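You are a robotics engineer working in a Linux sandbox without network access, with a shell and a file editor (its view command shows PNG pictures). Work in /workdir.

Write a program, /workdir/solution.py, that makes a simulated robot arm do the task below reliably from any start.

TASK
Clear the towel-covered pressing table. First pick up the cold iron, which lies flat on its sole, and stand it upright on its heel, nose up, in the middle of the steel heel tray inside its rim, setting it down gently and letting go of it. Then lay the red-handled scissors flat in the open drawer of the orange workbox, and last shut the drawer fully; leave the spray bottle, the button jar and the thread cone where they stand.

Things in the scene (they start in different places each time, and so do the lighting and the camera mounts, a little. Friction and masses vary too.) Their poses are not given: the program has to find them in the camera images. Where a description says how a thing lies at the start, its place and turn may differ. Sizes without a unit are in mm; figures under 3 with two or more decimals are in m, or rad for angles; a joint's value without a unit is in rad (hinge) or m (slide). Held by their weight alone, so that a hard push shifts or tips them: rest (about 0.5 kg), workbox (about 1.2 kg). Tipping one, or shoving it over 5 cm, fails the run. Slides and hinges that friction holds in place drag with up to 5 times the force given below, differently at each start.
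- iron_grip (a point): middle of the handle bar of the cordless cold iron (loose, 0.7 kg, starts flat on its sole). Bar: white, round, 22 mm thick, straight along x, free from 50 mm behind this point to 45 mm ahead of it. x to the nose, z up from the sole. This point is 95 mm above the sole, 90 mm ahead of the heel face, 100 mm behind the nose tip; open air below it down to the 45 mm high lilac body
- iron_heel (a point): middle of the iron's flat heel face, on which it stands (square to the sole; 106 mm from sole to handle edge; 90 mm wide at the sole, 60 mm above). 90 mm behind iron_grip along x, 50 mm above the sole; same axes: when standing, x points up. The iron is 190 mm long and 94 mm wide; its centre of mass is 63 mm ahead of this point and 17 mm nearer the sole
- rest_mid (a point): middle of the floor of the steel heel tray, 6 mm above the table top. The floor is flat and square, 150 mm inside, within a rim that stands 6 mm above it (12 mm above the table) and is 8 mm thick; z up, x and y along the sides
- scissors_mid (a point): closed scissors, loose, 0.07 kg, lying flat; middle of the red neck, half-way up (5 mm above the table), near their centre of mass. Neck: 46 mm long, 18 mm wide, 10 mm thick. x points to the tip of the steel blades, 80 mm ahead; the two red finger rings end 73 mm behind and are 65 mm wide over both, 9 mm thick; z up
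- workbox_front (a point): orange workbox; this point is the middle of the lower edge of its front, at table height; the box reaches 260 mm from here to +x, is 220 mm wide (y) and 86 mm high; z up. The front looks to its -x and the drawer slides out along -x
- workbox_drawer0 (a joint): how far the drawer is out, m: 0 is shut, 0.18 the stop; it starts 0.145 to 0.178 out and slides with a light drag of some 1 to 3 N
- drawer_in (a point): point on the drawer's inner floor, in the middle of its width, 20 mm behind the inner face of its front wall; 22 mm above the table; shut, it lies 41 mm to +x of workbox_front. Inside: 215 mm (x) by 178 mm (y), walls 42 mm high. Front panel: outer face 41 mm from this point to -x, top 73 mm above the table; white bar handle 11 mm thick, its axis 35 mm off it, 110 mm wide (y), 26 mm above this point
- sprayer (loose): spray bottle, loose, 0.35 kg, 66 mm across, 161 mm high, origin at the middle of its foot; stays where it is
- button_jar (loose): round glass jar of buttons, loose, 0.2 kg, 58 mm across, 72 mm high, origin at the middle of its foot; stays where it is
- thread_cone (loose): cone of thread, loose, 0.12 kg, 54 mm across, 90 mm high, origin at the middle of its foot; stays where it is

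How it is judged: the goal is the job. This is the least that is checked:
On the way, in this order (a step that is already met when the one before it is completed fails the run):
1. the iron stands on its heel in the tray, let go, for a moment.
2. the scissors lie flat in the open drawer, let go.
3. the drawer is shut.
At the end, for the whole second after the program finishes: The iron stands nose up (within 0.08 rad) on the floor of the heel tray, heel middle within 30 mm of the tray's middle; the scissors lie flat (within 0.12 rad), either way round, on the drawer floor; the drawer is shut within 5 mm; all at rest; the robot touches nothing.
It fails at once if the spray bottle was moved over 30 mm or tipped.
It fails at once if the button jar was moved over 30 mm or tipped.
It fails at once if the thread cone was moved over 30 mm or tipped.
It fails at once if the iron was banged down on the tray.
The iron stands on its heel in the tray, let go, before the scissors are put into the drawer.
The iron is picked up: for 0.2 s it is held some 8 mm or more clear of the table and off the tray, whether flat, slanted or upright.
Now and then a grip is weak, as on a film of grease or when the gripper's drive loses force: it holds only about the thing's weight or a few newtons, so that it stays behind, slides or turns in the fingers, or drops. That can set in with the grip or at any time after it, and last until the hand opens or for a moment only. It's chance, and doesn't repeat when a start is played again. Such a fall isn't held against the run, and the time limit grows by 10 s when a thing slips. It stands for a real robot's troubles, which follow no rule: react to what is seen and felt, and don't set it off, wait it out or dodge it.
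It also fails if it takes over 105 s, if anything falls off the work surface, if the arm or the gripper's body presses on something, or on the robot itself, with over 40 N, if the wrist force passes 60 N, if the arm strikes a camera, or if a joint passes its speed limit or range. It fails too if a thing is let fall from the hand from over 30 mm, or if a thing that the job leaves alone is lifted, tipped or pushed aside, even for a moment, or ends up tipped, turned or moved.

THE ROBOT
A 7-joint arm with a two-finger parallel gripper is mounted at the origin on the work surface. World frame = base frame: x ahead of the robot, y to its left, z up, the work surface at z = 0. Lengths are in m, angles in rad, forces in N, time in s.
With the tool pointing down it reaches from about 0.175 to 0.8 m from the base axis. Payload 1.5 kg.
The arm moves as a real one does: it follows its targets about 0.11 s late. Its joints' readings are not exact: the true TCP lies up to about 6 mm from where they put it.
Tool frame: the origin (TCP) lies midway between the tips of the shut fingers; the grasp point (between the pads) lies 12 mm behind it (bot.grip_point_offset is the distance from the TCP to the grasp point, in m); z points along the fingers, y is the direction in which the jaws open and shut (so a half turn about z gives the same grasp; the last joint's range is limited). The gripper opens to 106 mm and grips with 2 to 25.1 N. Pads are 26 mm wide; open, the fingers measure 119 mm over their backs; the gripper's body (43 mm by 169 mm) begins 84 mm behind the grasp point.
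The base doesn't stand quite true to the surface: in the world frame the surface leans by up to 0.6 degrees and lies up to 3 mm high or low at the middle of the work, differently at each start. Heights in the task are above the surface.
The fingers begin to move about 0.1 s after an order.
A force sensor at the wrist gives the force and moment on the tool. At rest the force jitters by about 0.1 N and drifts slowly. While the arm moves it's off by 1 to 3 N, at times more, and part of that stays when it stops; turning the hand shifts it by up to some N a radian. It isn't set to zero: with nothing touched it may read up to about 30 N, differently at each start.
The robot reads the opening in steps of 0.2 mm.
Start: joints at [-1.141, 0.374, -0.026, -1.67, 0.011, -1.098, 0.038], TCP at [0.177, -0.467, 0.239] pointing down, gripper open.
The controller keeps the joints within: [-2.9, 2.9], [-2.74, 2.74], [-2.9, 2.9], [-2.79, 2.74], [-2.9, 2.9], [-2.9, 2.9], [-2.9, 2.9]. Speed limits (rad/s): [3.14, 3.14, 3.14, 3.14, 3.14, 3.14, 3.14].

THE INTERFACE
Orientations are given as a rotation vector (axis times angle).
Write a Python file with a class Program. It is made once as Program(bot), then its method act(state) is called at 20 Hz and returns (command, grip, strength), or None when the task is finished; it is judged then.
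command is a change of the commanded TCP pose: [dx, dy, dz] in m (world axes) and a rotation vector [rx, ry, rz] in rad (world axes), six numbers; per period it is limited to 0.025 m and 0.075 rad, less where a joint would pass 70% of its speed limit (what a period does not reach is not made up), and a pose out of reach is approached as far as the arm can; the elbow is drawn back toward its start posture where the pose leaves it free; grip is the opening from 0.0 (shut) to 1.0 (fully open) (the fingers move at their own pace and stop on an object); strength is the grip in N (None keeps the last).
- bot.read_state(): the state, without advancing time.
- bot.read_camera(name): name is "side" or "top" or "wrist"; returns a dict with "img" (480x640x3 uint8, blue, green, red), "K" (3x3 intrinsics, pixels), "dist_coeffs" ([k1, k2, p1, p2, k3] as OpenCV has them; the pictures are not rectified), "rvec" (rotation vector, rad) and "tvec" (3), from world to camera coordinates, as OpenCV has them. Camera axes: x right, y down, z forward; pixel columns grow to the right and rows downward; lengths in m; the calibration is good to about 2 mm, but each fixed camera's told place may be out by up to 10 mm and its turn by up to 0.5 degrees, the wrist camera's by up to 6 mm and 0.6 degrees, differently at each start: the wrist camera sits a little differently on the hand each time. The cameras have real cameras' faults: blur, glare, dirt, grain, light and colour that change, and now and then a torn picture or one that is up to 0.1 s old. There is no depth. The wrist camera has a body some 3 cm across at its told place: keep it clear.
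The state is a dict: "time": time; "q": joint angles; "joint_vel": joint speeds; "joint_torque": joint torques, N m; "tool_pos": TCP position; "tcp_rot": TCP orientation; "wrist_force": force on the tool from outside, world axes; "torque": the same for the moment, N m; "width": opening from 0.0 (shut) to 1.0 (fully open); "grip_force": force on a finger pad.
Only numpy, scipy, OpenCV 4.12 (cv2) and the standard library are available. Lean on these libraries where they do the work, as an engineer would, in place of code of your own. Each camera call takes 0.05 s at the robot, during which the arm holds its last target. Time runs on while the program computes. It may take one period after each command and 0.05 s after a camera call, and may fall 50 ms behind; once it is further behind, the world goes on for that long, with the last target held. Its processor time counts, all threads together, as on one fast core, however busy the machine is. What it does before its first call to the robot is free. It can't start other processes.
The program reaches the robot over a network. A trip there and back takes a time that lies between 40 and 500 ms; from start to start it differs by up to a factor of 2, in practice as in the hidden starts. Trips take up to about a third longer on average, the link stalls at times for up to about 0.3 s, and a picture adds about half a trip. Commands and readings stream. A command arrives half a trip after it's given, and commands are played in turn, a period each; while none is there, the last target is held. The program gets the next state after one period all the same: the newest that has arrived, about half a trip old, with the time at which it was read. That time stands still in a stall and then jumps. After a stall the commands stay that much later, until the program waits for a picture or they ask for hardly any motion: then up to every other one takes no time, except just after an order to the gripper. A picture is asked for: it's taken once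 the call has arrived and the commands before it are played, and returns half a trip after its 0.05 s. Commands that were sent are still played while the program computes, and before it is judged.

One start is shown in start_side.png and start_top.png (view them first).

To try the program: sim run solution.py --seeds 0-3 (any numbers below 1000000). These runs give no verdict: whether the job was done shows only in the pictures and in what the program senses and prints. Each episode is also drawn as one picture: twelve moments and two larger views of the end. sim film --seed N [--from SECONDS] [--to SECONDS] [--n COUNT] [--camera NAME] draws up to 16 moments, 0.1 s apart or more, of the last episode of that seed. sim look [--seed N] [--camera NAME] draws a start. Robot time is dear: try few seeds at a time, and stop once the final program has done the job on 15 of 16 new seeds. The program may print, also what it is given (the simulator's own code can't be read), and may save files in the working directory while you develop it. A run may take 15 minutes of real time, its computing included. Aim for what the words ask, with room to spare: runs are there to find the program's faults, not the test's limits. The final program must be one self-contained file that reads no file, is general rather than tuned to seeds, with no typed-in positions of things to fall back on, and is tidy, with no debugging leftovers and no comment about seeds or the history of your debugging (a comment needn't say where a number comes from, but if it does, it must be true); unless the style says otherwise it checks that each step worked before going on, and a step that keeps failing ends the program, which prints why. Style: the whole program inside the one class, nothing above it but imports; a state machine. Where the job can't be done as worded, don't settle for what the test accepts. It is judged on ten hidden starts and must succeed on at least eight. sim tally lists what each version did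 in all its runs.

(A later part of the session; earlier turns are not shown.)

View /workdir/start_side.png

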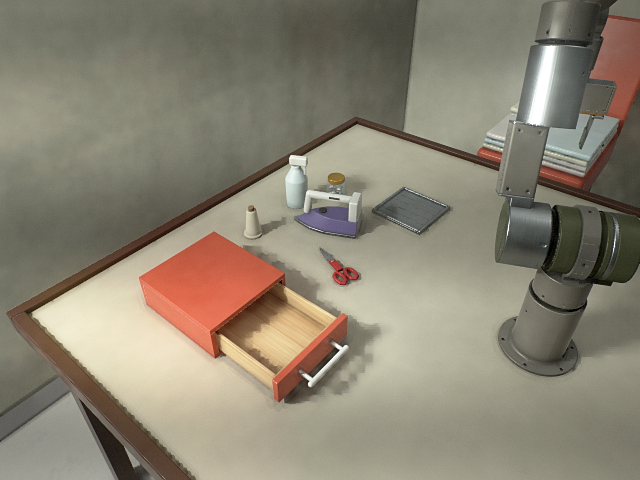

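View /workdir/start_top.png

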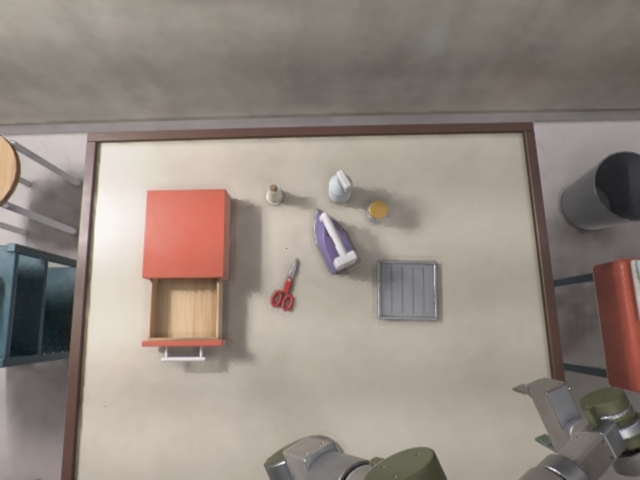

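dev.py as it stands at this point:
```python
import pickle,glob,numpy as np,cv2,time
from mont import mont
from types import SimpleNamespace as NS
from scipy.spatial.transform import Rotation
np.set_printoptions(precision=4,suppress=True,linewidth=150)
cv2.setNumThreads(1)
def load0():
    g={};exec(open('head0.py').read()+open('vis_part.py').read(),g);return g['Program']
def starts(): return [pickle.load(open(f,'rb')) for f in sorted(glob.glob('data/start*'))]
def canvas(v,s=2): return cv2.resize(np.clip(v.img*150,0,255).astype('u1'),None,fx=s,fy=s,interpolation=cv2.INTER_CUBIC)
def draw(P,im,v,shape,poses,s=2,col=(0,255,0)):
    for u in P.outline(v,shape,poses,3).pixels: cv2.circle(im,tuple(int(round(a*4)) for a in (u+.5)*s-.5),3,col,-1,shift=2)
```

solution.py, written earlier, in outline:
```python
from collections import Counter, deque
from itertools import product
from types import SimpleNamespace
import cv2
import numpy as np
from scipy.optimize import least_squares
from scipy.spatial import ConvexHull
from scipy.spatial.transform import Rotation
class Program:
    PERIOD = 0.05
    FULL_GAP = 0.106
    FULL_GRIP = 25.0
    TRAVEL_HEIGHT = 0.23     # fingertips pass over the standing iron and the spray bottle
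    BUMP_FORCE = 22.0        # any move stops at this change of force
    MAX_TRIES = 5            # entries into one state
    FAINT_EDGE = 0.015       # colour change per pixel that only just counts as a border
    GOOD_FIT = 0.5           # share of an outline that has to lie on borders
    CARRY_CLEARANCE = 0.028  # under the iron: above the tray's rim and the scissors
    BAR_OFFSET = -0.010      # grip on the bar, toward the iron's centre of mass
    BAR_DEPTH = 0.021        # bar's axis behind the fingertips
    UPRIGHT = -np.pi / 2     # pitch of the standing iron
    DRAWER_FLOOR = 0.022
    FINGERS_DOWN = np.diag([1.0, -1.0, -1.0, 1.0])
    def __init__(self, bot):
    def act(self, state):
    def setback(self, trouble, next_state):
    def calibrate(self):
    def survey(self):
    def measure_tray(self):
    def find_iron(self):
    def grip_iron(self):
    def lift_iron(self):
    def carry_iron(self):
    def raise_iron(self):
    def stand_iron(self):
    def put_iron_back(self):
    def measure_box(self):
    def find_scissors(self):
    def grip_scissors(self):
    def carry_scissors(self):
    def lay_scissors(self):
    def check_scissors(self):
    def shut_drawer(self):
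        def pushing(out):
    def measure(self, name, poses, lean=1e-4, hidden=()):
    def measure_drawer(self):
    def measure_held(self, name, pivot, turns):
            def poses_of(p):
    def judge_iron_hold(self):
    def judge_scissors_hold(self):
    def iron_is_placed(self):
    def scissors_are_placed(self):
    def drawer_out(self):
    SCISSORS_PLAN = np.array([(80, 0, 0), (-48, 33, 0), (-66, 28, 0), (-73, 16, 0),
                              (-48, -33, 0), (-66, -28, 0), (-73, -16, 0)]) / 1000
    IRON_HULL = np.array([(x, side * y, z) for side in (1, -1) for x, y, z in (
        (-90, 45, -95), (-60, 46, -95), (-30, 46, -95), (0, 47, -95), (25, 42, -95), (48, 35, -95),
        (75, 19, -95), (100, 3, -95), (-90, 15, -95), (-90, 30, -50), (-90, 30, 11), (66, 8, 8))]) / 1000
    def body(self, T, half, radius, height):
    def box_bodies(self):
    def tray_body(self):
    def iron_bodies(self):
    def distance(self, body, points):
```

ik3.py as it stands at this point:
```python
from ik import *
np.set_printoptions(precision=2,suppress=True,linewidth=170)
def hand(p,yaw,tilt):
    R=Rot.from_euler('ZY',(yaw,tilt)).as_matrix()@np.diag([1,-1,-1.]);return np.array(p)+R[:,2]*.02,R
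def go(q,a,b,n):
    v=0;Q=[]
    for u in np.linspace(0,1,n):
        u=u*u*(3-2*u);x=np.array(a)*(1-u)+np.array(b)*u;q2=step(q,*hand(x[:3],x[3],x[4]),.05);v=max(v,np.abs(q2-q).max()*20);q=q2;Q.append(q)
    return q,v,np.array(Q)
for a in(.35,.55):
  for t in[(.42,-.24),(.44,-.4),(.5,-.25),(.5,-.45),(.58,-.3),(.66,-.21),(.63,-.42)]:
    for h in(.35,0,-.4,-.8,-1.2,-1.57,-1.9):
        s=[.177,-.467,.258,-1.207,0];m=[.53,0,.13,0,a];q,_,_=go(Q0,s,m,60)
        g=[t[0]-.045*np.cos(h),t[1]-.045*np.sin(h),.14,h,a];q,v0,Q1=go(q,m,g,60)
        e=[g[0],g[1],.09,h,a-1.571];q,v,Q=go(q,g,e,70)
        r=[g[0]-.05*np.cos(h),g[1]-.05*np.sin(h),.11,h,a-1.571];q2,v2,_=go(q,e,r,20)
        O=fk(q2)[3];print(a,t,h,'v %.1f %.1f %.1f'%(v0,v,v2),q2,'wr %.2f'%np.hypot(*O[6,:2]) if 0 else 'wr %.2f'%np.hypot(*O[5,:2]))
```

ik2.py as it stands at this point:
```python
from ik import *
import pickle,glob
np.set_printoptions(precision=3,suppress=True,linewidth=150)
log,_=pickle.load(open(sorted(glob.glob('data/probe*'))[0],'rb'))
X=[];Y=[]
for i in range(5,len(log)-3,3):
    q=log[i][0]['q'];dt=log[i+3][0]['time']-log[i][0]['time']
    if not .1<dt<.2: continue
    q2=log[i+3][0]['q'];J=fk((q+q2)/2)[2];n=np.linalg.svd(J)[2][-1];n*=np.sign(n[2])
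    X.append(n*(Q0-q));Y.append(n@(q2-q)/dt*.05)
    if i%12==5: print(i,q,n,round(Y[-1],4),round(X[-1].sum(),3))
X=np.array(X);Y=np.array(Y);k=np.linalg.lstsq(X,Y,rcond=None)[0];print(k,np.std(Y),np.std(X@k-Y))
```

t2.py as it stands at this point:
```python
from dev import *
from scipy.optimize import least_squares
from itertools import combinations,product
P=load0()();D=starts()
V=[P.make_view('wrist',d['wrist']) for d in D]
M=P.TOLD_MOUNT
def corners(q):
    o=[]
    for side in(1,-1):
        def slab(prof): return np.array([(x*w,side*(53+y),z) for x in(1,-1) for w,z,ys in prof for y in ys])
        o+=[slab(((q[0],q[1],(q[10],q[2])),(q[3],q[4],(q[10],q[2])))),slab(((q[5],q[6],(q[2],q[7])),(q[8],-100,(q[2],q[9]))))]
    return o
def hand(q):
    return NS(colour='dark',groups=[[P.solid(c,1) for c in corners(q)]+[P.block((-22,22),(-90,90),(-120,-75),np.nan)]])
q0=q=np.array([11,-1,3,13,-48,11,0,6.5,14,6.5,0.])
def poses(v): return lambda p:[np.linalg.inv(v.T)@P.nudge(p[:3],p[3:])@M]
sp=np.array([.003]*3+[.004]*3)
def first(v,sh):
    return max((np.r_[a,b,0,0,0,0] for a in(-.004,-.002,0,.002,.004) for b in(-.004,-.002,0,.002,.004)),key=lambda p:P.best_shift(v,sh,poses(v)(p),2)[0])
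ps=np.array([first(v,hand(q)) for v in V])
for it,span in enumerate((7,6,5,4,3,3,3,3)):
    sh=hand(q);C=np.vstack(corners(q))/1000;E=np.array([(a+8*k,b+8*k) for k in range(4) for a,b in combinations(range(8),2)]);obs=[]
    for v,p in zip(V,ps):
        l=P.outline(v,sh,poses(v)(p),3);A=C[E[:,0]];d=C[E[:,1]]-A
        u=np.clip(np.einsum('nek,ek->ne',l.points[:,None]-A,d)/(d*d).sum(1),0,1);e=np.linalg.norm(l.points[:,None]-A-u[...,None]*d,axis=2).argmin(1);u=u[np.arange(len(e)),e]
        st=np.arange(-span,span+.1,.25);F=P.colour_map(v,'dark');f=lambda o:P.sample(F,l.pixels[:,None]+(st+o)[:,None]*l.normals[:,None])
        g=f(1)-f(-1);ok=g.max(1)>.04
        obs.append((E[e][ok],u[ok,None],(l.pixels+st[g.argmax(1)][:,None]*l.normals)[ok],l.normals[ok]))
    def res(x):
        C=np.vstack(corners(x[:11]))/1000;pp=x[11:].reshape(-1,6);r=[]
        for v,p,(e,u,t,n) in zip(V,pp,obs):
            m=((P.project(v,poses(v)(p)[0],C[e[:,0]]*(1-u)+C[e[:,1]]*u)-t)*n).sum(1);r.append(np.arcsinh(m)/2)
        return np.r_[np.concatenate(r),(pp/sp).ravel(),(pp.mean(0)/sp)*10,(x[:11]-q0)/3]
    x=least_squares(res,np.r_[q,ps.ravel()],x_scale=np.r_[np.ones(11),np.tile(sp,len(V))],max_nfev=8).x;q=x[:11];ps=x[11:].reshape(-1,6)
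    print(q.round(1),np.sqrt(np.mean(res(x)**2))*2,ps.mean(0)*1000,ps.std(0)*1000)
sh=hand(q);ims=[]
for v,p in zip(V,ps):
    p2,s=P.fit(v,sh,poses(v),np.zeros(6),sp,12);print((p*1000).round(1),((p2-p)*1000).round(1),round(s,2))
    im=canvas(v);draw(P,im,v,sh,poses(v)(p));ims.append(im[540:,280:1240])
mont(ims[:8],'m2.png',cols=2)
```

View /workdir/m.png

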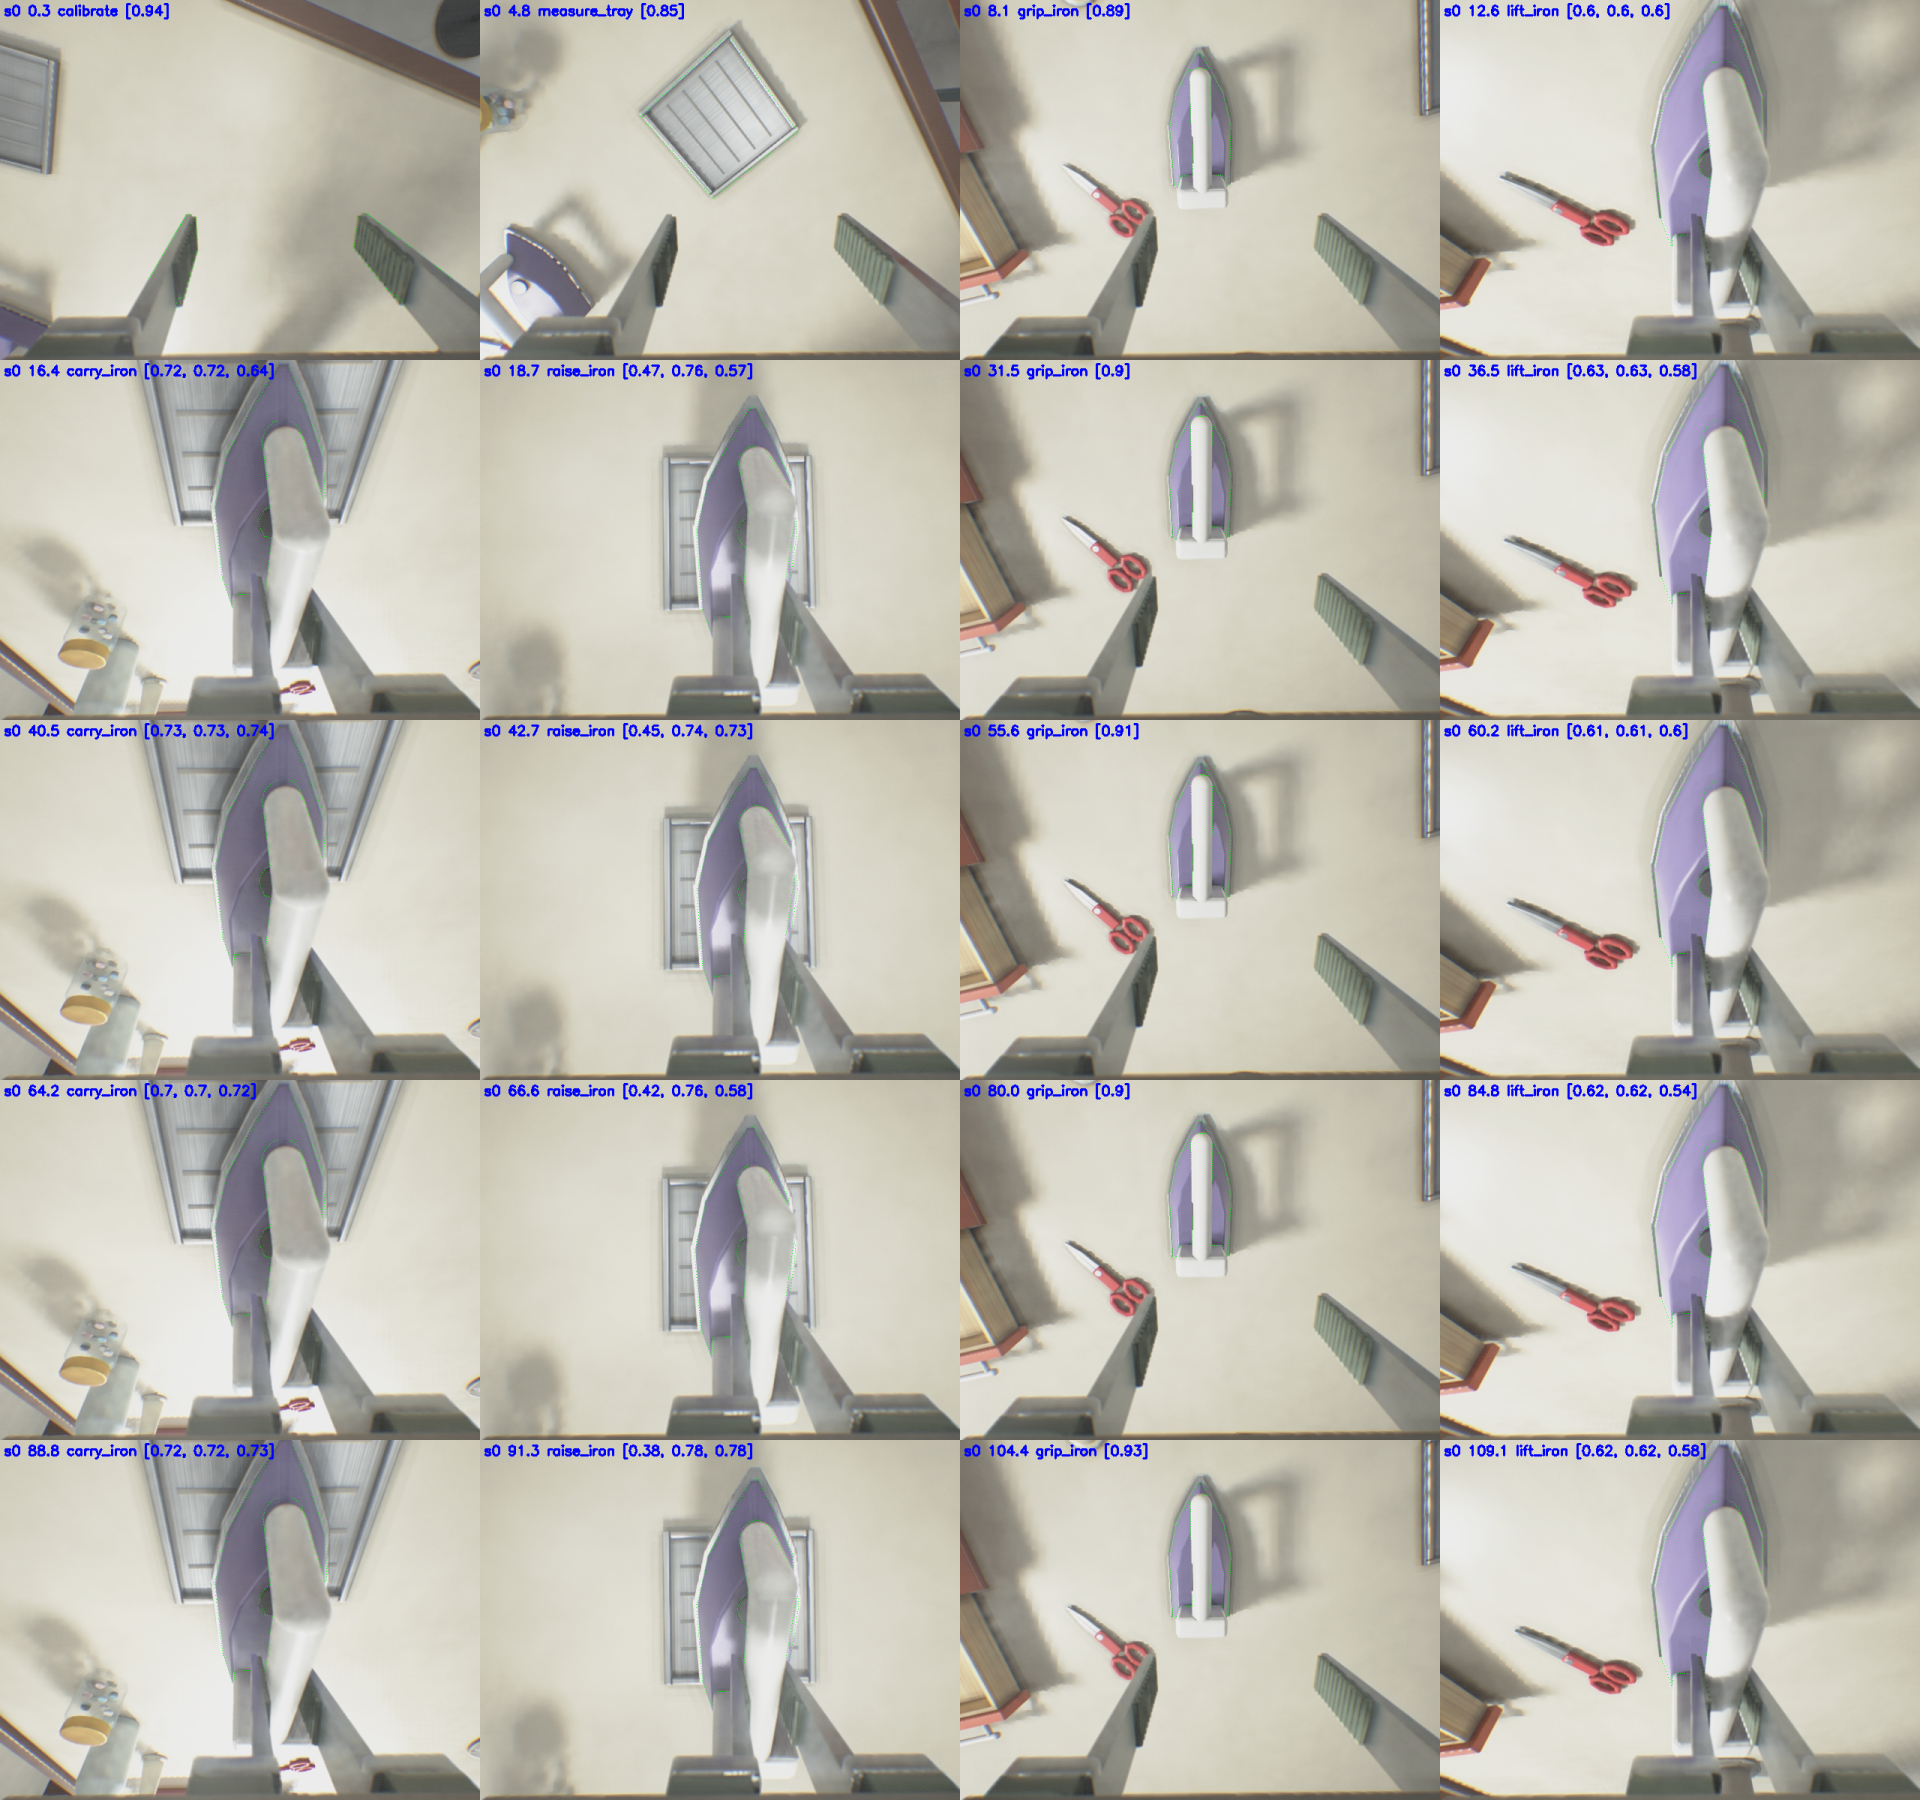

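```bash
cd /workdir; cp runs/s0.pkl data/run0.pkl; cat > lg.py <<'E'
import sys,pickle,numpy as np
np.set_printoptions(precision=1,suppress=True,linewidth=170)
d=pickle.load(open(f'runs/s{sys.argv[1]}.pkl','rb'));k=int(sys.argv[4]) if len(sys.argv)>4 else 1
for st,t,ph,o,s in d['log'][::k]:
    if float(sys.argv[2])<=st['time']<=float(sys.argv[3]): print('%.2f'%st['time'],ph,t*1000,(st['tool_pos']-t)*1000,st['wrist_force'],st['torque']*100,'%.1f %.1f %.1f'%(st['width']*106,st['grip_force'],s))
E
python3 lg.py 0 25.6 28; python3 lg.py 0 10 13 2; python3 lg.py 0 98.3 100.8 2
cat > t4.py <<'E'
from dev import *
from scipy.optimize import least_squares
from itertools import combinations,product
import solution
class Bot:
    def read_state(s): return s.st
    def read_camera(s,n): return s.shot
def replay(x,P=None):
    b=Bot();b.st=x['st'];b.shot=dict(x['shot'])
    if 'file' in x: b.shot['img']=np.load(x['file'])
    if P is None: P=solution.Program(b)
    P.bot=b;P.state=x['st'];P.mount_fix=x['fix'];return P,P.take_view(x['name'])
if __name__=='__main__':
  d=pickle.load(open('data/run0.pkl','rb'));P,_=replay(d['shots'][0]);V=[];T0=[]
  for x in d['shots'][:17]:
    if x['fits'] and x['fits'][0]['colour']=='lilac': V.append(replay(x,P)[1]);T0.append(max(x['fits'],key=lambda f:f['share'])['poses'][0])
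  init=[(.5195,-.007,-.164),(.4965,.0655,.313)]
  for f,I in zip(sorted(glob.glob('data/probe*')),init):
    log,pics=pickle.load(open(f,'rb'));W=[(c,st) for n,c,st in pics if n=='wrist']
    for i in(2,3,4,6,7):
        v=replay(dict(st=W[i][1],shot=W[i][0],name='wrist',fix=d['shots'][5]['fix'] if I[2]<0 else P.nudge((-.0022,.001,.0004),(0,-.002,-.002))),P)[1]
        T,s=P.refit(v,'iron',[P.pose((I[0],I[1],.095),I[2])],20,.02,.1,.003)
        if s>.6: V.append(v);T0.append(T[0])
  A=np.arange(12)*np.pi/6;ring=np.c_[np.cos(A),np.sin(A)]
  def corners(q):
    m=lambda pts:np.array([(x,s*y,z) for x,y,z in pts for s in(1,-1)])
    return [m([(-90,q[0],q[1]),(q[2],q[3],q[1]),(q[4],q[5],q[1]),(q[6],q[7],q[1]),(-90,q[8],-50),(q[9],q[10],-50),(q[11],q[12],-50),(q[13],q[14],-50)]),
      np.array(list(product((-90,q[15]),(-q[16],q[16]),(-50,11)))),
      np.array([(x,y,z) for x in(-64,q[17]) for y,z in ring*11.2]),
      np.array([(x0+x,y,z) for x0,z in((q[18],0),(q[19],q[20])) for x,y in ring*q[21]]),
      np.array([(q[22]+q[23]*np.cos(a),q[23]*np.sin(a),z) for a in np.arange(8)*np.pi/4 for z in(-50,q[24])])]
  shape=lambda q:NS(colour='lilac',groups=[[P.solid(c,int(i==0)) for i,c in enumerate(corners(q))]])
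  q0=q=np.array([43,-88,0,45,45,33,96,2,30,-20,32,15,22,55,3,-64,30,63,55,62,-68,11.3,18,12,-44.]);n=len(q)
  ps=np.zeros((len(V),6));sp=np.array([.004]*3+[.02]*3);po=lambda i,p:[T0[i]@P.nudge(p[:3],p[3:])]
  for it,span in enumerate((6,5,4,3,3)):
    sh=shape(q);cs=corners(q);C=np.vstack(cs)/1000;o=np.cumsum([0]+[len(c) for c in cs]);E=np.array([(a+o[k],b+o[k]) for k in range(5) for a,b in combinations(range(len(cs[k])),2)]);obs=[]
    for i,(v,p) in enumerate(zip(V,ps)):
        l=P.outline(v,sh,po(i,p),3);A_=C[E[:,0]];dd=C[E[:,1]]-A_
        u=np.clip(np.einsum('nek,ek->ne',l.points[:,None]-A_,dd)/(dd*dd).sum(1),0,1);e=np.linalg.norm(l.points[:,None]-A_-u[...,None]*dd,axis=2).argmin(1);u=u[np.arange(len(e)),e]
        st=np.arange(-span,span+.1,.25);F=P.colour_map(v,'lilac');f=lambda o:P.sample(F,l.pixels[:,None]+(st+o)[:,None]*l.normals[:,None])
        g=f(1)-f(-1);ok=g.max(1)>.04
        obs.append((E[e][ok],u[ok,None],(l.pixels+st[g.argmax(1)][:,None]*l.normals)[ok],l.normals[ok]))
    def res(x):
        C=np.vstack(corners(x[:n]))/1000;pp=x[n:].reshape(-1,6);r=[]
        for i,(v,p,(e,u,t,nn)) in enumerate(zip(V,pp,obs)):
            m=((P.project(v,po(i,p)[0],C[e[:,0]]*(1-u)+C[e[:,1]]*u)-t)*nn).sum(1);r.append(np.arcsinh(m)/2)
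        return np.r_[np.concatenate(r),(pp/sp).ravel(),(x[:n]-q0)/3]
    x=least_squares(res,np.r_[q,ps.ravel()],x_scale=np.r_[np.ones(n),np.tile(sp,len(V))],max_nfev=8).x;q=x[:n];ps=x[n:].reshape(-1,6)
    print(q.round(1),np.sqrt(np.mean(res(x)**2))*2)
  print(ps*1000);sh=shape(q);ims=[]
  for i,v in enumerate(V):
    print(P.fit(v,sh,lambda p:po(i,p),ps[i],sp,4)[1]);im=canvas(v);draw(P,im,v,sh,po(i,ps[i]));ims.append(im[:,400:1000])
  mont([ims[i] for i in(0,2,3,4,9,10)],cols=3)
E
OMP_NUM_THREADS=1 python3 t4.py
```

View /workdir/m.png

```text
25.61 put_iron_back [507.8  -5.2  70.1] [ 0.4 -0.1 11.3] [  3.4   6.8 -18.6] [  9.8 -58.   -4.9] 21.2 25.0 25.0
25.66 put_iron_back [507.8  -5.2  68.8] [ 1.1 -0.4 11.8] [  3.5   7.1 -16.8] [ 11.1 -58.8  -4.5] 21.2 25.0 25.0
25.71 put_iron_back [507.8  -5.2  74.4] [ 1.8 -0.8  5.5] [  4.    6.4 -14.6] [  8.8 -62.5  -4.3] 21.2 25.0 25.0
25.76 put_iron_back [507.8  -5.2  79.9] [ 2.2 -1.1 -0.6] [  5.    6.5 -13.4] [ 11.3 -64.6  -6.3] 21.2 25.0 25.0
25.78 put_iron_back [507.8  -5.2  79.9] [ 2.1 -1.1 -0.9] [  4.9   6.6 -13.3] [ 11.9 -59.9  -5.5] 21.2 25.0 25.0
25.78 put_iron_back [507.8  -5.2  79.9] [ 2.1 -1.1 -0.9] [  4.9   6.6 -13.3] [ 11.9 -59.9  -5.5] 21.2 25.0 25.0
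25.78 put_iron_back [507.8  -5.2  79.9] [ 2.1 -1.1 -0.9] [  4.9   6.6 -13.3] [ 11.9 -59.9  -5.5] 21.2 25.0 25.0
25.78 put_iron_back [507.8  -5.2  79.9] [ 2.1 -1.1 -0.9] [  4.9   6.6 -13.3] [ 11.9 -59.9  -5.5] 21.2 25.0 25.0
25.99 put_iron_back [507.8  -5.2  79.9] [ 2.8 -1.  -3.2] [4.5 6.8 2.5] [19.4  9.1 -4.5] 21.0 25.0 25.0
26.07 put_iron_back [507.8  -5.2  79.9] [ 2.8 -1.  -3.3] [ 3.9  7.5 10.4] [36.6 52.5 -7.6] 21.0 25.0 25.0
26.12 put_iron_back [507.8  -5.2  79.9] [ 2.8 -1.  -3.4] [ 3.8  7.6 12.6] [35.7 65.3 -9. ] 21.0 25.0 25.0
26.16 put_iron_back [507.8  -5.2  79.9] [ 2.8 -1.  -3.3] [5.1 6.6 4. ] [16.4 12.9 -5.7] 21.0 25.0 25.0
26.22 put_iron_back [507.8  -5.2  79.9] [ 2.7 -0.9 -3.1] [  6.9   5.9 -13.2] [-12.5 -88.6  -1.9] 21.0 25.0 25.0
26.26 put_iron_back [507.8  -5.2  79.9] [ 0.9 -0.4 -2.4] [  4.8   6.4 -15.8] [ -2.9 -73.7  -1.1] 21.0 25.0 25.0
26.29 put_iron_back [507.8  -5.2  79.9] [-1.1  0.1 -2.1] [  2.5   7.  -17.4] [ -1.5 -51.9  -1.1] 21.2 25.0 25.0
26.37 put_iron_back [507.8  -5.2  79.9] [-2.6  1.3 -2.5] [  2.5   7.  -18.9] [  5.4 -46.6  -2.4] 21.2 25.0 25.0
26.41 put_iron_back [507.8  -5.2  79.9] [-2.7  1.2 -2.3] [  2.2   7.2 -19.4] [  9.1 -46.6  -5.5] 21.2 25.0 25.0
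26.46 put_iron_back [507.8  -5.2  79.9] [-2.7  1.  -2.1] [  2.2   7.3 -19. ] [  8.4 -51.1  -8.2] 21.2 25.0 25.0
26.52 put_iron_back [507.8  -5.2  79.9] [-2.4  0.8 -2.1] [  2.    7.6 -19.7] [ 10.6 -50.6  -6.4] 21.2 25.0 25.0
26.57 put_iron_back [507.8  -5.2  79.9] [-2.1  0.6 -1.8] [  2.1   7.  -19.8] [  6.5 -52.1  -4.2] 21.2 25.0 6.0
26.61 put_iron_back [507.8  -5.2  79.9] [-1.6  0.4 -1.5] [  2.3   7.3 -19.5] [  6.4 -56.9  -4.1] 21.2 25.0 6.0
26.67 put_iron_back [507.8  -5.2  79.9] [-0.8  0.3 -1. ] [  2.6   7.6 -19.7] [  5.9 -61.3  -5.1] 21.2 25.0 6.0
26.70 put_iron_back [507.8  -5.2  79.9] [-0.6  0.2 -0.8] [  2.5   7.6 -20. ] [  5.7 -62.3  -4.7] 21.2 25.0 6.0
26.76 put_iron_back [507.8  -5.2  79.9] [-0.3  0.2 -0.6] [  2.6   7.  -20.3] [  5.8 -62.9  -4.1] 21.2 25.0 6.0
26.82 put_iron_back [507.8  -5.2  79.9] [-0.3  0.2 -0.5] [  2.6   7.2 -20. ] [  6.5 -61.8  -4.8] 21.2 25.0 6.0
26.87 put_iron_back [507.8  -5.2  79.9] [-0.3  0.2 -0.3] [  2.1   7.2 -20.1] [  7.1 -58.9  -4.7] 21.2 25.0 6.0
26.92 put_iron_back [507.8  -5.2  79.9] [-0.3  0.1 -0.2] [  2.4   7.4 -20.2] [  7.5 -53.2  -3.5] 21.5 5.8 6.0
26.92 put_iron_back [507.8  -5.2  79.9] [-0.3  0.1 -0.2] [  2.4   7.4 -20.2] [  7.5 -53.2  -3.5] 21.5 5.8 6.0
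26.92 put_iron_back [507.8  -5.2  78.9] [-0.3  0.1  0.8] [  2.4   7.4 -20.2] [  7.5 -53.2  -3.5] 21.5 5.8 6.0
26.92 put_iron_back [507.8  -5.2  77.9] [-0.3  0.1  1.8] [  2.4   7.4 -20.2] [  7.5 -53.2  -3.5] 21.5 5.8 6.0
26.92 put_iron_back [507.8  -5.2  76.9] [-0.3  0.1  2.8] [  2.4   7.4 -20.2] [  7.5 -53.2  -3.5] 21.5 5.8 6.0
27.17 put_iron_back [507.8  -5.2  75.9] [ 0.7 -0.1  4.8] [  3.    7.1 -15.6] [ 11.  -49.4  -4.9] 21.8 6.0 6.0
27.21 put_iron_back [507.8  -5.2  74.9] [ 1.2 -0.2  6.6] [  2.1   7.7 -14.7] [ 16.4 -29.   -6.4] 21.8 6.0 6.0
27.26 put_iron_back [507.8  -5.2  81.7] [ 1.3 -0.2 -0.2] [  2.9   7.8 -12.2] [ 15.1 -24.6  -5.4] 21.8 6.0 6.0
27.31 put_iron_back [507.8  -5.2  81.7] [ 1.3 -0.2 -0.2] [  3.1   7.6 -14. ] [ 15.1 -38.8  -6.7] 21.8 6.0 6.0
27.35 put_iron_back [507.8  -5.2  81.7] [ 1.2 -0.2 -0.2] [  3.2   7.4 -13.2] [ 15.3 -34.7  -6.7] 21.8 6.0 6.0
27.42 put_iron_back [507.8  -5.2  81.7] [ 1.2 -0.2 -0.2] [  3.3   7.6 -13.1] [ 13.6 -40.   -6. ] 21.8 6.0 10.0
27.47 put_iron_back [507.8  -5.2  81.7] [ 1.2 -0.2 -0.3] [ 2.8  8.  -9.6] [ 21.7 -16.6  -6.4] 21.8 6.0 10.0
27.51 put_iron_back [507.8  -5.2  81.7] [ 1.3 -0.2 -0.7] [ 3.1  8.2 -9. ] [ 19.5 -13.8  -5.8] 21.8 6.0 10.0
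27.55 put_iron_back [507.8  -5.2  81.7] [ 1.4 -0.3 -1.6] [  2.6   7.9 -10. ] [ 16.4 -14.2  -5.5] 21.8 6.0 10.0
27.62 put_iron_back [507.8  -5.2  81.7] [ 1.6 -0.3 -3.5] [ 2.8  7.8 -9.7] [ 16.3 -17.8  -5.7] 21.7 6.0 10.0
27.66 put_iron_back [507.8  -5.2  81.7] [ 1.6 -0.3 -4.5] [  3.4   7.5 -10.6] [ 10.7 -29.4  -3.4] 21.7 6.0 10.0
27.71 put_iron_back [507.8  -5.2  81.7] [ 1.3 -0.3 -4.6] [  4.5   6.9 -15.6] [  2.1 -70.3  -3.6] 21.7 6.0 10.0
27.76 put_iron_back [507.8  -5.2  81.7] [-0.  -0.  -3.2] [  3.2   7.7 -15.2] [  9.4 -52.8  -5.2] 21.7 6.0 10.0
27.81 put_iron_back [507.8  -5.2  81.7] [-0.7  0.1 -2.2] [  3.2   7.  -16.8] [  0.5 -52.3  -4.2] 21.7 10.0 10.0
27.87 put_iron_back [507.8  -5.2  81.7] [-1.   0.2 -1.9] [  3.9   7.  -14.1] [ 15.4 -44.7  -6.1] 22.0 0.8 10.0
27.91 put_iron_back [507.8  -5.2  81.7] [-1.7 -0.  -1. ] [  3.    6.8 -12.8] [ 11.4 -25.8  -4.8] 26.5 0.0 10.0
27.96 put_iron_back [507.8  -5.2  81.7] [-1.1 -0.1 -0.3] [  2.7   7.  -12.6] [ 11.5 -25.6  -3.7] 35.4 0.0 10.0
10.08 grip_iron [511.9  -6.1 100.8] [14.8 -2.8 29.7] [  2.9   7.9 -12. ] [  6.1 -45.6 -11.1] 61.9 0.0 25.0
10.18 grip_iron [507.   -5.3  90.8] [15.1 -2.7 30.5] [  2.4   8.1 -12.2] [  4.6 -46.1 -10.6] 61.9 0.0 25.0
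10.28 grip_iron [503.2  -4.6  82.9] [13.9 -2.4 28.5] [  1.7   6.6 -12.1] [  4.8 -45.5  -9.4] 61.9 0.0 25.0
10.38 grip_iron [501.2  -4.2  78.6] [10.4 -1.8 21.3] [  2.4   7.2 -12.7] [  4.  -47.4  -9.9] 61.9 0.0 25.0
10.47 grip_iron [500.6  -4.1  77.3] [ 6.9 -1.1 14.2] [  3.3   7.9 -12.5] [  5.2 -47.7 -11.8] 61.9 0.0 25.0
10.58 grip_iron [500.5  -4.1  77.3] [ 2.5 -0.3  5.4] [  2.4   7.1 -12.1] [  5.4 -45.8 -11. ] 61.9 0.0 25.0
10.68 grip_iron [500.5  -4.1  77.3] [ 0.7 -0.   1.5] [  3.    7.2 -11.8] [  5.  -45.8 -10.5] 61.9 0.0 25.0
10.78 grip_iron [500.5  -4.1  77.3] [ 0.4 -0.   0.4] [  2.2   7.  -12.1] [  6.3 -45.7 -11. ] 61.9 0.0 10.0
10.88 grip_iron [500.5  -4.1  77.3] [ 0.4 -0.1  0.3] [  2.6   7.3 -12. ] [  4.9 -44.9  -9.7] 61.9 0.0 10.0
10.98 grip_iron [500.5  -4.1  77.3] [ 0.2 -0.   0.2] [  2.8   7.3 -12.2] [  4.9 -46.2 -10.6] 61.9 0.0 10.0
11.08 grip_iron [500.5  -4.1  77.3] [ 0.  -0.   0.1] [  2.6   7.1 -12.5] [  4.6 -45.4 -10.9] 55.9 0.0 10.0
11.18 grip_iron [500.5  -4.1  77.3] [-0.2  0.  -0. ] [  2.5   7.3 -12.5] [  3.8 -45.7 -11. ] 36.0 0.0 10.0
11.28 grip_iron [500.5  -4.1  77.3] [-0.4 -1.  -0.1] [  1.9   6.1 -13.5] [-14.6 -47.6   3. ] 21.5 10.0 10.0
11.38 grip_iron [500.5  -4.1  77.3] [-0.4 -1.  -0.1] [  2.4   5.4 -12.6] [-19.2 -50.1   5.8] 21.5 10.0 25.0
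11.48 grip_iron [500.5  -4.1  77.3] [-0.4 -1.  -0.1] [  2.4   5.8 -12.4] [-18.1 -45.3   5.7] 21.5 10.0 25.0
11.57 grip_iron [500.5  -4.1  77.3] [-0.4 -1.  -0.1] [  2.2   5.3 -12.3] [-24.4 -43.6   7.7] 21.0 25.0 25.0
11.68 lift_iron [500.5  -4.1  77.3] [-0.4 -1.  -0.2] [  2.    5.1 -12.3] [-30.8 -40.3  12. ] 21.0 25.0 25.0
11.78 lift_iron [500.5  -4.1  78.3] [-0.4 -1.  -1.1] [  1.9   4.7 -12.5] [-35.4 -37.   14.5] 21.0 25.0 25.0
11.87 lift_iron [500.5  -4.1  81.5] [-0.4 -0.9 -4.3] [  1.3   4.3 -12.6] [-40.4 -35.4  17. ] 21.0 25.0 25.0
11.97 lift_iron [500.5  -4.1  87.3] [ -0.4  -0.8 -10.1] [  1.5   3.9 -13.6] [-47.7 -38.7  17.6] 21.0 25.0 25.0
12.07 lift_iron [500.6  -4.2  94.5] [ -0.    0.6 -17.3] [  2.4   5.6 -16.2] [-33.3 -70.    6.9] 21.0 25.0 25.0
12.17 lift_iron [500.6  -4.2 100.4] [  0.1   3.4 -22. ] [  2.6   7.7 -21.7] [   0.  -123.6  -14.8] 21.0 25.0 25.0
12.28 lift_iron [500.6  -4.2 103.6] [  0.1   3.1 -16.9] [  2.5   7.9 -20. ] [  -3.  -111.5  -13.7] 21.0 25.0 25.0
12.38 lift_iron [500.6  -4.2 104.5] [ 0.4  0.9 -9.9] [  2.2   7.3 -19.7] [ -12.7 -112.7   -7.6] 21.0 25.0 25.0
12.48 lift_iron [500.6  -4.2 104.6] [ 0.5  0.8 -4. ] [  2.6   7.9 -18.8] [  -3.5 -111.8  -11.2] 21.0 25.0 25.0
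12.57 lift_iron [500.6  -4.2 104.6] [ 0.4  0.9 -1.2] [  2.7   7.9 -19.2] [  -1.7 -111.7  -11.4] 21.0 25.0 25.0
98.30 put_iron_back [521.5  -2.7  68.1] [ 1.1 -0.5 11.1] [  3.9   7.1 -15.8] [  9.2 -66.4  -5.9] 21.3 25.0 25.0
98.41 put_iron_back [521.5  -2.7  78.7] [ 1.4 -1.8 -0.4] [ 3.4  5.5 -8.3] [  7.1 -19.4  -1.4] 21.3 25.1 25.0
98.51 put_iron_back [521.5  -2.7  78.7] [ 1.3 -2.1 -0.7] [2.4 6.4 3.1] [19.3 52.2 -6.5] 21.3 25.0 25.0
98.61 put_iron_back [521.5  -2.7  78.7] [ 1.3 -2.1 -0.9] [ 2.3  7.7 13.2] [ 35.2 112.5 -12.1] 21.2 25.0 25.0
98.71 put_iron_back [521.5  -2.7  78.7] [ 1.4 -2.1 -1.1] [ 1.5  7.9 18.5] [ 41.8 150.1  -8.7] 21.2 24.9 25.0
98.80 put_iron_back [521.5  -2.7  78.7] [ 1.5 -2.1 -1. ] [ 3.   6.2 -0.2] [-1.7 26.4 -1.3] 21.2 25.0 25.0
98.91 put_iron_back [521.5  -2.7  78.7] [ 1.2 -1.8 -0.9] [  4.8   6.1 -13.8] [-20.1 -73.8   3.2] 21.2 25.0 25.0
99.01 put_iron_back [521.5  -2.7  78.7] [-0.5 -0.3 -0.9] [  3.7   6.5 -14.4] [-17.6 -62.9   1.2] 21.2 25.0 6.0
99.10 put_iron_back [521.5  -2.7  78.7] [-0.7 -0.  -0.9] [  3.9   6.2 -15.9] [-15.6 -67.4   2.5] 21.2 25.0 6.0
99.21 put_iron_back [521.5  -2.7  78.7] [-1.1  0.4 -0.8] [  2.9   6.5 -17.4] [-12.5 -63.4   1.6] 21.2 25.0 6.0
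99.31 put_iron_back [521.5  -2.7  78.7] [-1.3  0.8 -0.8] [  2.4   6.7 -18.6] [-10. -59.   0.] 21.2 25.0 6.0
99.40 put_iron_back [521.5  -2.7  78.7] [-1.1  1.1 -0.7] [  2.4   7.2 -19.2] [  3.6 -57.9  -4.5] 21.7 6.0 6.0
99.51 put_iron_back [521.5  -2.7  76.7] [-0.5  0.9  1.7] [  3.1   7.6 -19.1] [  6.8 -60.4  -7.5] 21.7 6.0 6.0
99.61 put_iron_back [521.5  -2.7  74.7] [-0.1  0.5  3.8] [  2.4   7.6 -19.1] [  7.5 -63.6  -6.4] 21.7 6.0 6.0
99.71 put_iron_back [521.5  -2.7  72.7] [-0.1  0.5  5.8] [  2.3   7.4 -19.3] [  8.8 -62.9  -8.8] 21.7 6.0 6.0
99.80 put_iron_back [521.5  -2.7  70.7] [-0.1  0.3  7.9] [  2.5   7.4 -19.3] [  7.7 -61.3  -7.6] 21.7 6.0 6.0
99.91 put_iron_back [521.5  -2.7  68.7] [0.5 0.1 9.5] [  3.3   7.5 -17.7] [  9.9 -69.1  -9.3] 21.7 6.0 6.0
100.00 put_iron_back [521.5  -2.7  78.3] [ 0.9  0.1 -0.5] [  2.8   8.3 -10.3] [ 27.8 -25.1 -12.7] 21.7 6.0 6.0
100.11 put_iron_back [521.5  -2.7  78.3] [ 1.1  0.  -1.1] [ 2.1  8.7 -4.8] [ 39.1  20.7 -12. ] 21.7 6.0 6.0
100.21 put_iron_back [521.5  -2.7  78.3] [ 1.9 -0.1 -3.6] [ 2.7  8.4 -6.8] [ 33.9  -1.2 -11.1] 21.2 6.0 6.0
100.31 put_iron_back [521.5  -2.7  78.3] [ 2.2 -0.2 -5.2] [ 2.5  8.3 -5. ] [ 34.5   9.2 -10.2] 21.0 5.9 6.0
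100.41 put_iron_back [521.5  -2.7  78.3] [ 2.3 -0.2 -5.8] [  4.8   7.2 -16.7] [  6.2 -78.6  -7.5] 21.0 6.0 6.0
100.49 put_iron_back [521.5  -2.7  78.3] [-0.9  0.1 -2.9] [  1.3   8.4 -19.1] [  9.8 -44.1  -8.5] 21.0 6.1 6.0
100.61 put_iron_back [521.5  -2.7  78.3] [-0.5 -0.  -1.5] [  2.5   7.7 -18.2] [  7.3 -65.7  -7.2] 21.0 6.2 10.0
100.71 put_iron_back [521.5  -2.7  78.3] [-0.8  0.  -1.2] [  2.2   7.5 -19.3] [  6.3 -60.5  -6.5] 21.0 6.2 10.0
[ 41.5 -89.2   0.1  43.5  44.5  32.6  94.2   3.2  30.  -20.4  31.9  14.9  23.2  53.9   0.5 -63.7  29.2  62.7  54.3  61.7 -59.1  11.5  16.6  11.9
 -45.7] 0.8065999108345794
[ 41.4 -88.8   0.5  43.3  44.4  32.6  94.3   3.2  30.  -20.6  32.   14.6  23.3  53.   -0.1 -63.5  29.2  62.9  54.3  61.9 -57.7  11.5  16.5  11.9
 -46. ] 0.7653216686193591
[ 41.4 -88.9   0.5  43.3  44.5  32.5  94.2   3.2  30.1 -20.6  32.   14.8  23.3  55.3   2.3 -63.5  29.2  62.8  54.2  61.8 -57.7  11.5  16.5  11.9
 -46.1] 0.7323864091296578
[ 41.3 -88.9   0.4  43.4  44.6  32.6  94.4   3.2  30.  -20.6  31.9  14.5  23.3  53.4   0.5 -63.4  29.2  62.9  54.3  61.9 -57.8  11.5  16.7  12.
 -46. ] 0.6828118992314941
[ 41.3 -88.8   0.4  43.3  44.6  32.6  94.4   3.2  30.  -20.5  31.9  14.6  23.2  53.1   0.1 -63.4  29.2  63.   54.4  62.  -57.7  11.5  16.7  11.9
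 -46.1] 0.683572369637046
[[  0.0069   0.0513   1.557    8.9435  -5.4199  -9.3942]
 [  0.2119   0.0403   2.0384   8.259   -3.2158  -9.5627]
 [ -0.2997   0.4834   0.936   -0.4762 -10.5192  -4.5357]
 [  0.0452   0.6107   1.3288   0.6118  -6.3881  -6.8542]
 [  1.3302   0.6528   2.3857  -0.156    6.5912  -2.3344]
 [  0.1389   0.0503   0.7783   7.0896  -5.3276  -7.5677]
 [  0.0961   0.0589   1.6497   4.471   -3.815   -5.6269]
 [ -0.1101   0.3842   1.2151  -2.4795  -6.7841  -0.8663]
 [ -0.0903   0.6235   1.7595   0.6937  -8.2699  -6.3013]
 [  1.1644   0.6693   2.3878  -0.175    4.0134  -3.2594]
 [  0.1064   0.01     1.9243   6.4411  -3.8678  -6.002 ]
 [ -0.0232   0.0098   1.6499   7.0513  -5.3771  -7.7741]
 [  0.0868  -2.8683   3.0672  12.8602 -11.1837  -0.0381]
 [ -0.4282  -0.0953   2.2715  12.9091  -7.1603 -11.9681]
 [ -1.0541  -0.2068  -0.0256  14.4504 -12.8052  -0.5129]
 [  2.5515   1.0235   5.128    9.6977   5.9287  11.1003]
 [  1.1441   0.8316   1.9246   7.8994   4.3232  -3.1892]
 [ -1.4748   0.1461  -0.174  -10.0129 -20.5668  -0.9668]
 [ -0.516   -0.3442   2.9465  -2.3339  -8.6833   4.8663]
 [  0.5877  -0.7882   1.2749   2.2518   0.7768  10.3974]
 [ -1.4302  -0.0342  -1.663  -34.3071  -8.6166  -1.6858]]
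0.8688524590163934
0.8577235772357723
0.8629629629629629
0.9080882352941176
0.9628252788104089
0.8755186721991701
0.8838174273858921
0.8560885608856088
0.9188191881918819
0.9666666666666667
0.8600823045267489
0.8688524590163934
0.8316831683168316
0.8815165876777251
0.8288288288288288
0.9121621621621622
0.8673469387755102
0.7708333333333334
0.9754901960784313
0.9009009009009009
0.8633093525179856
```

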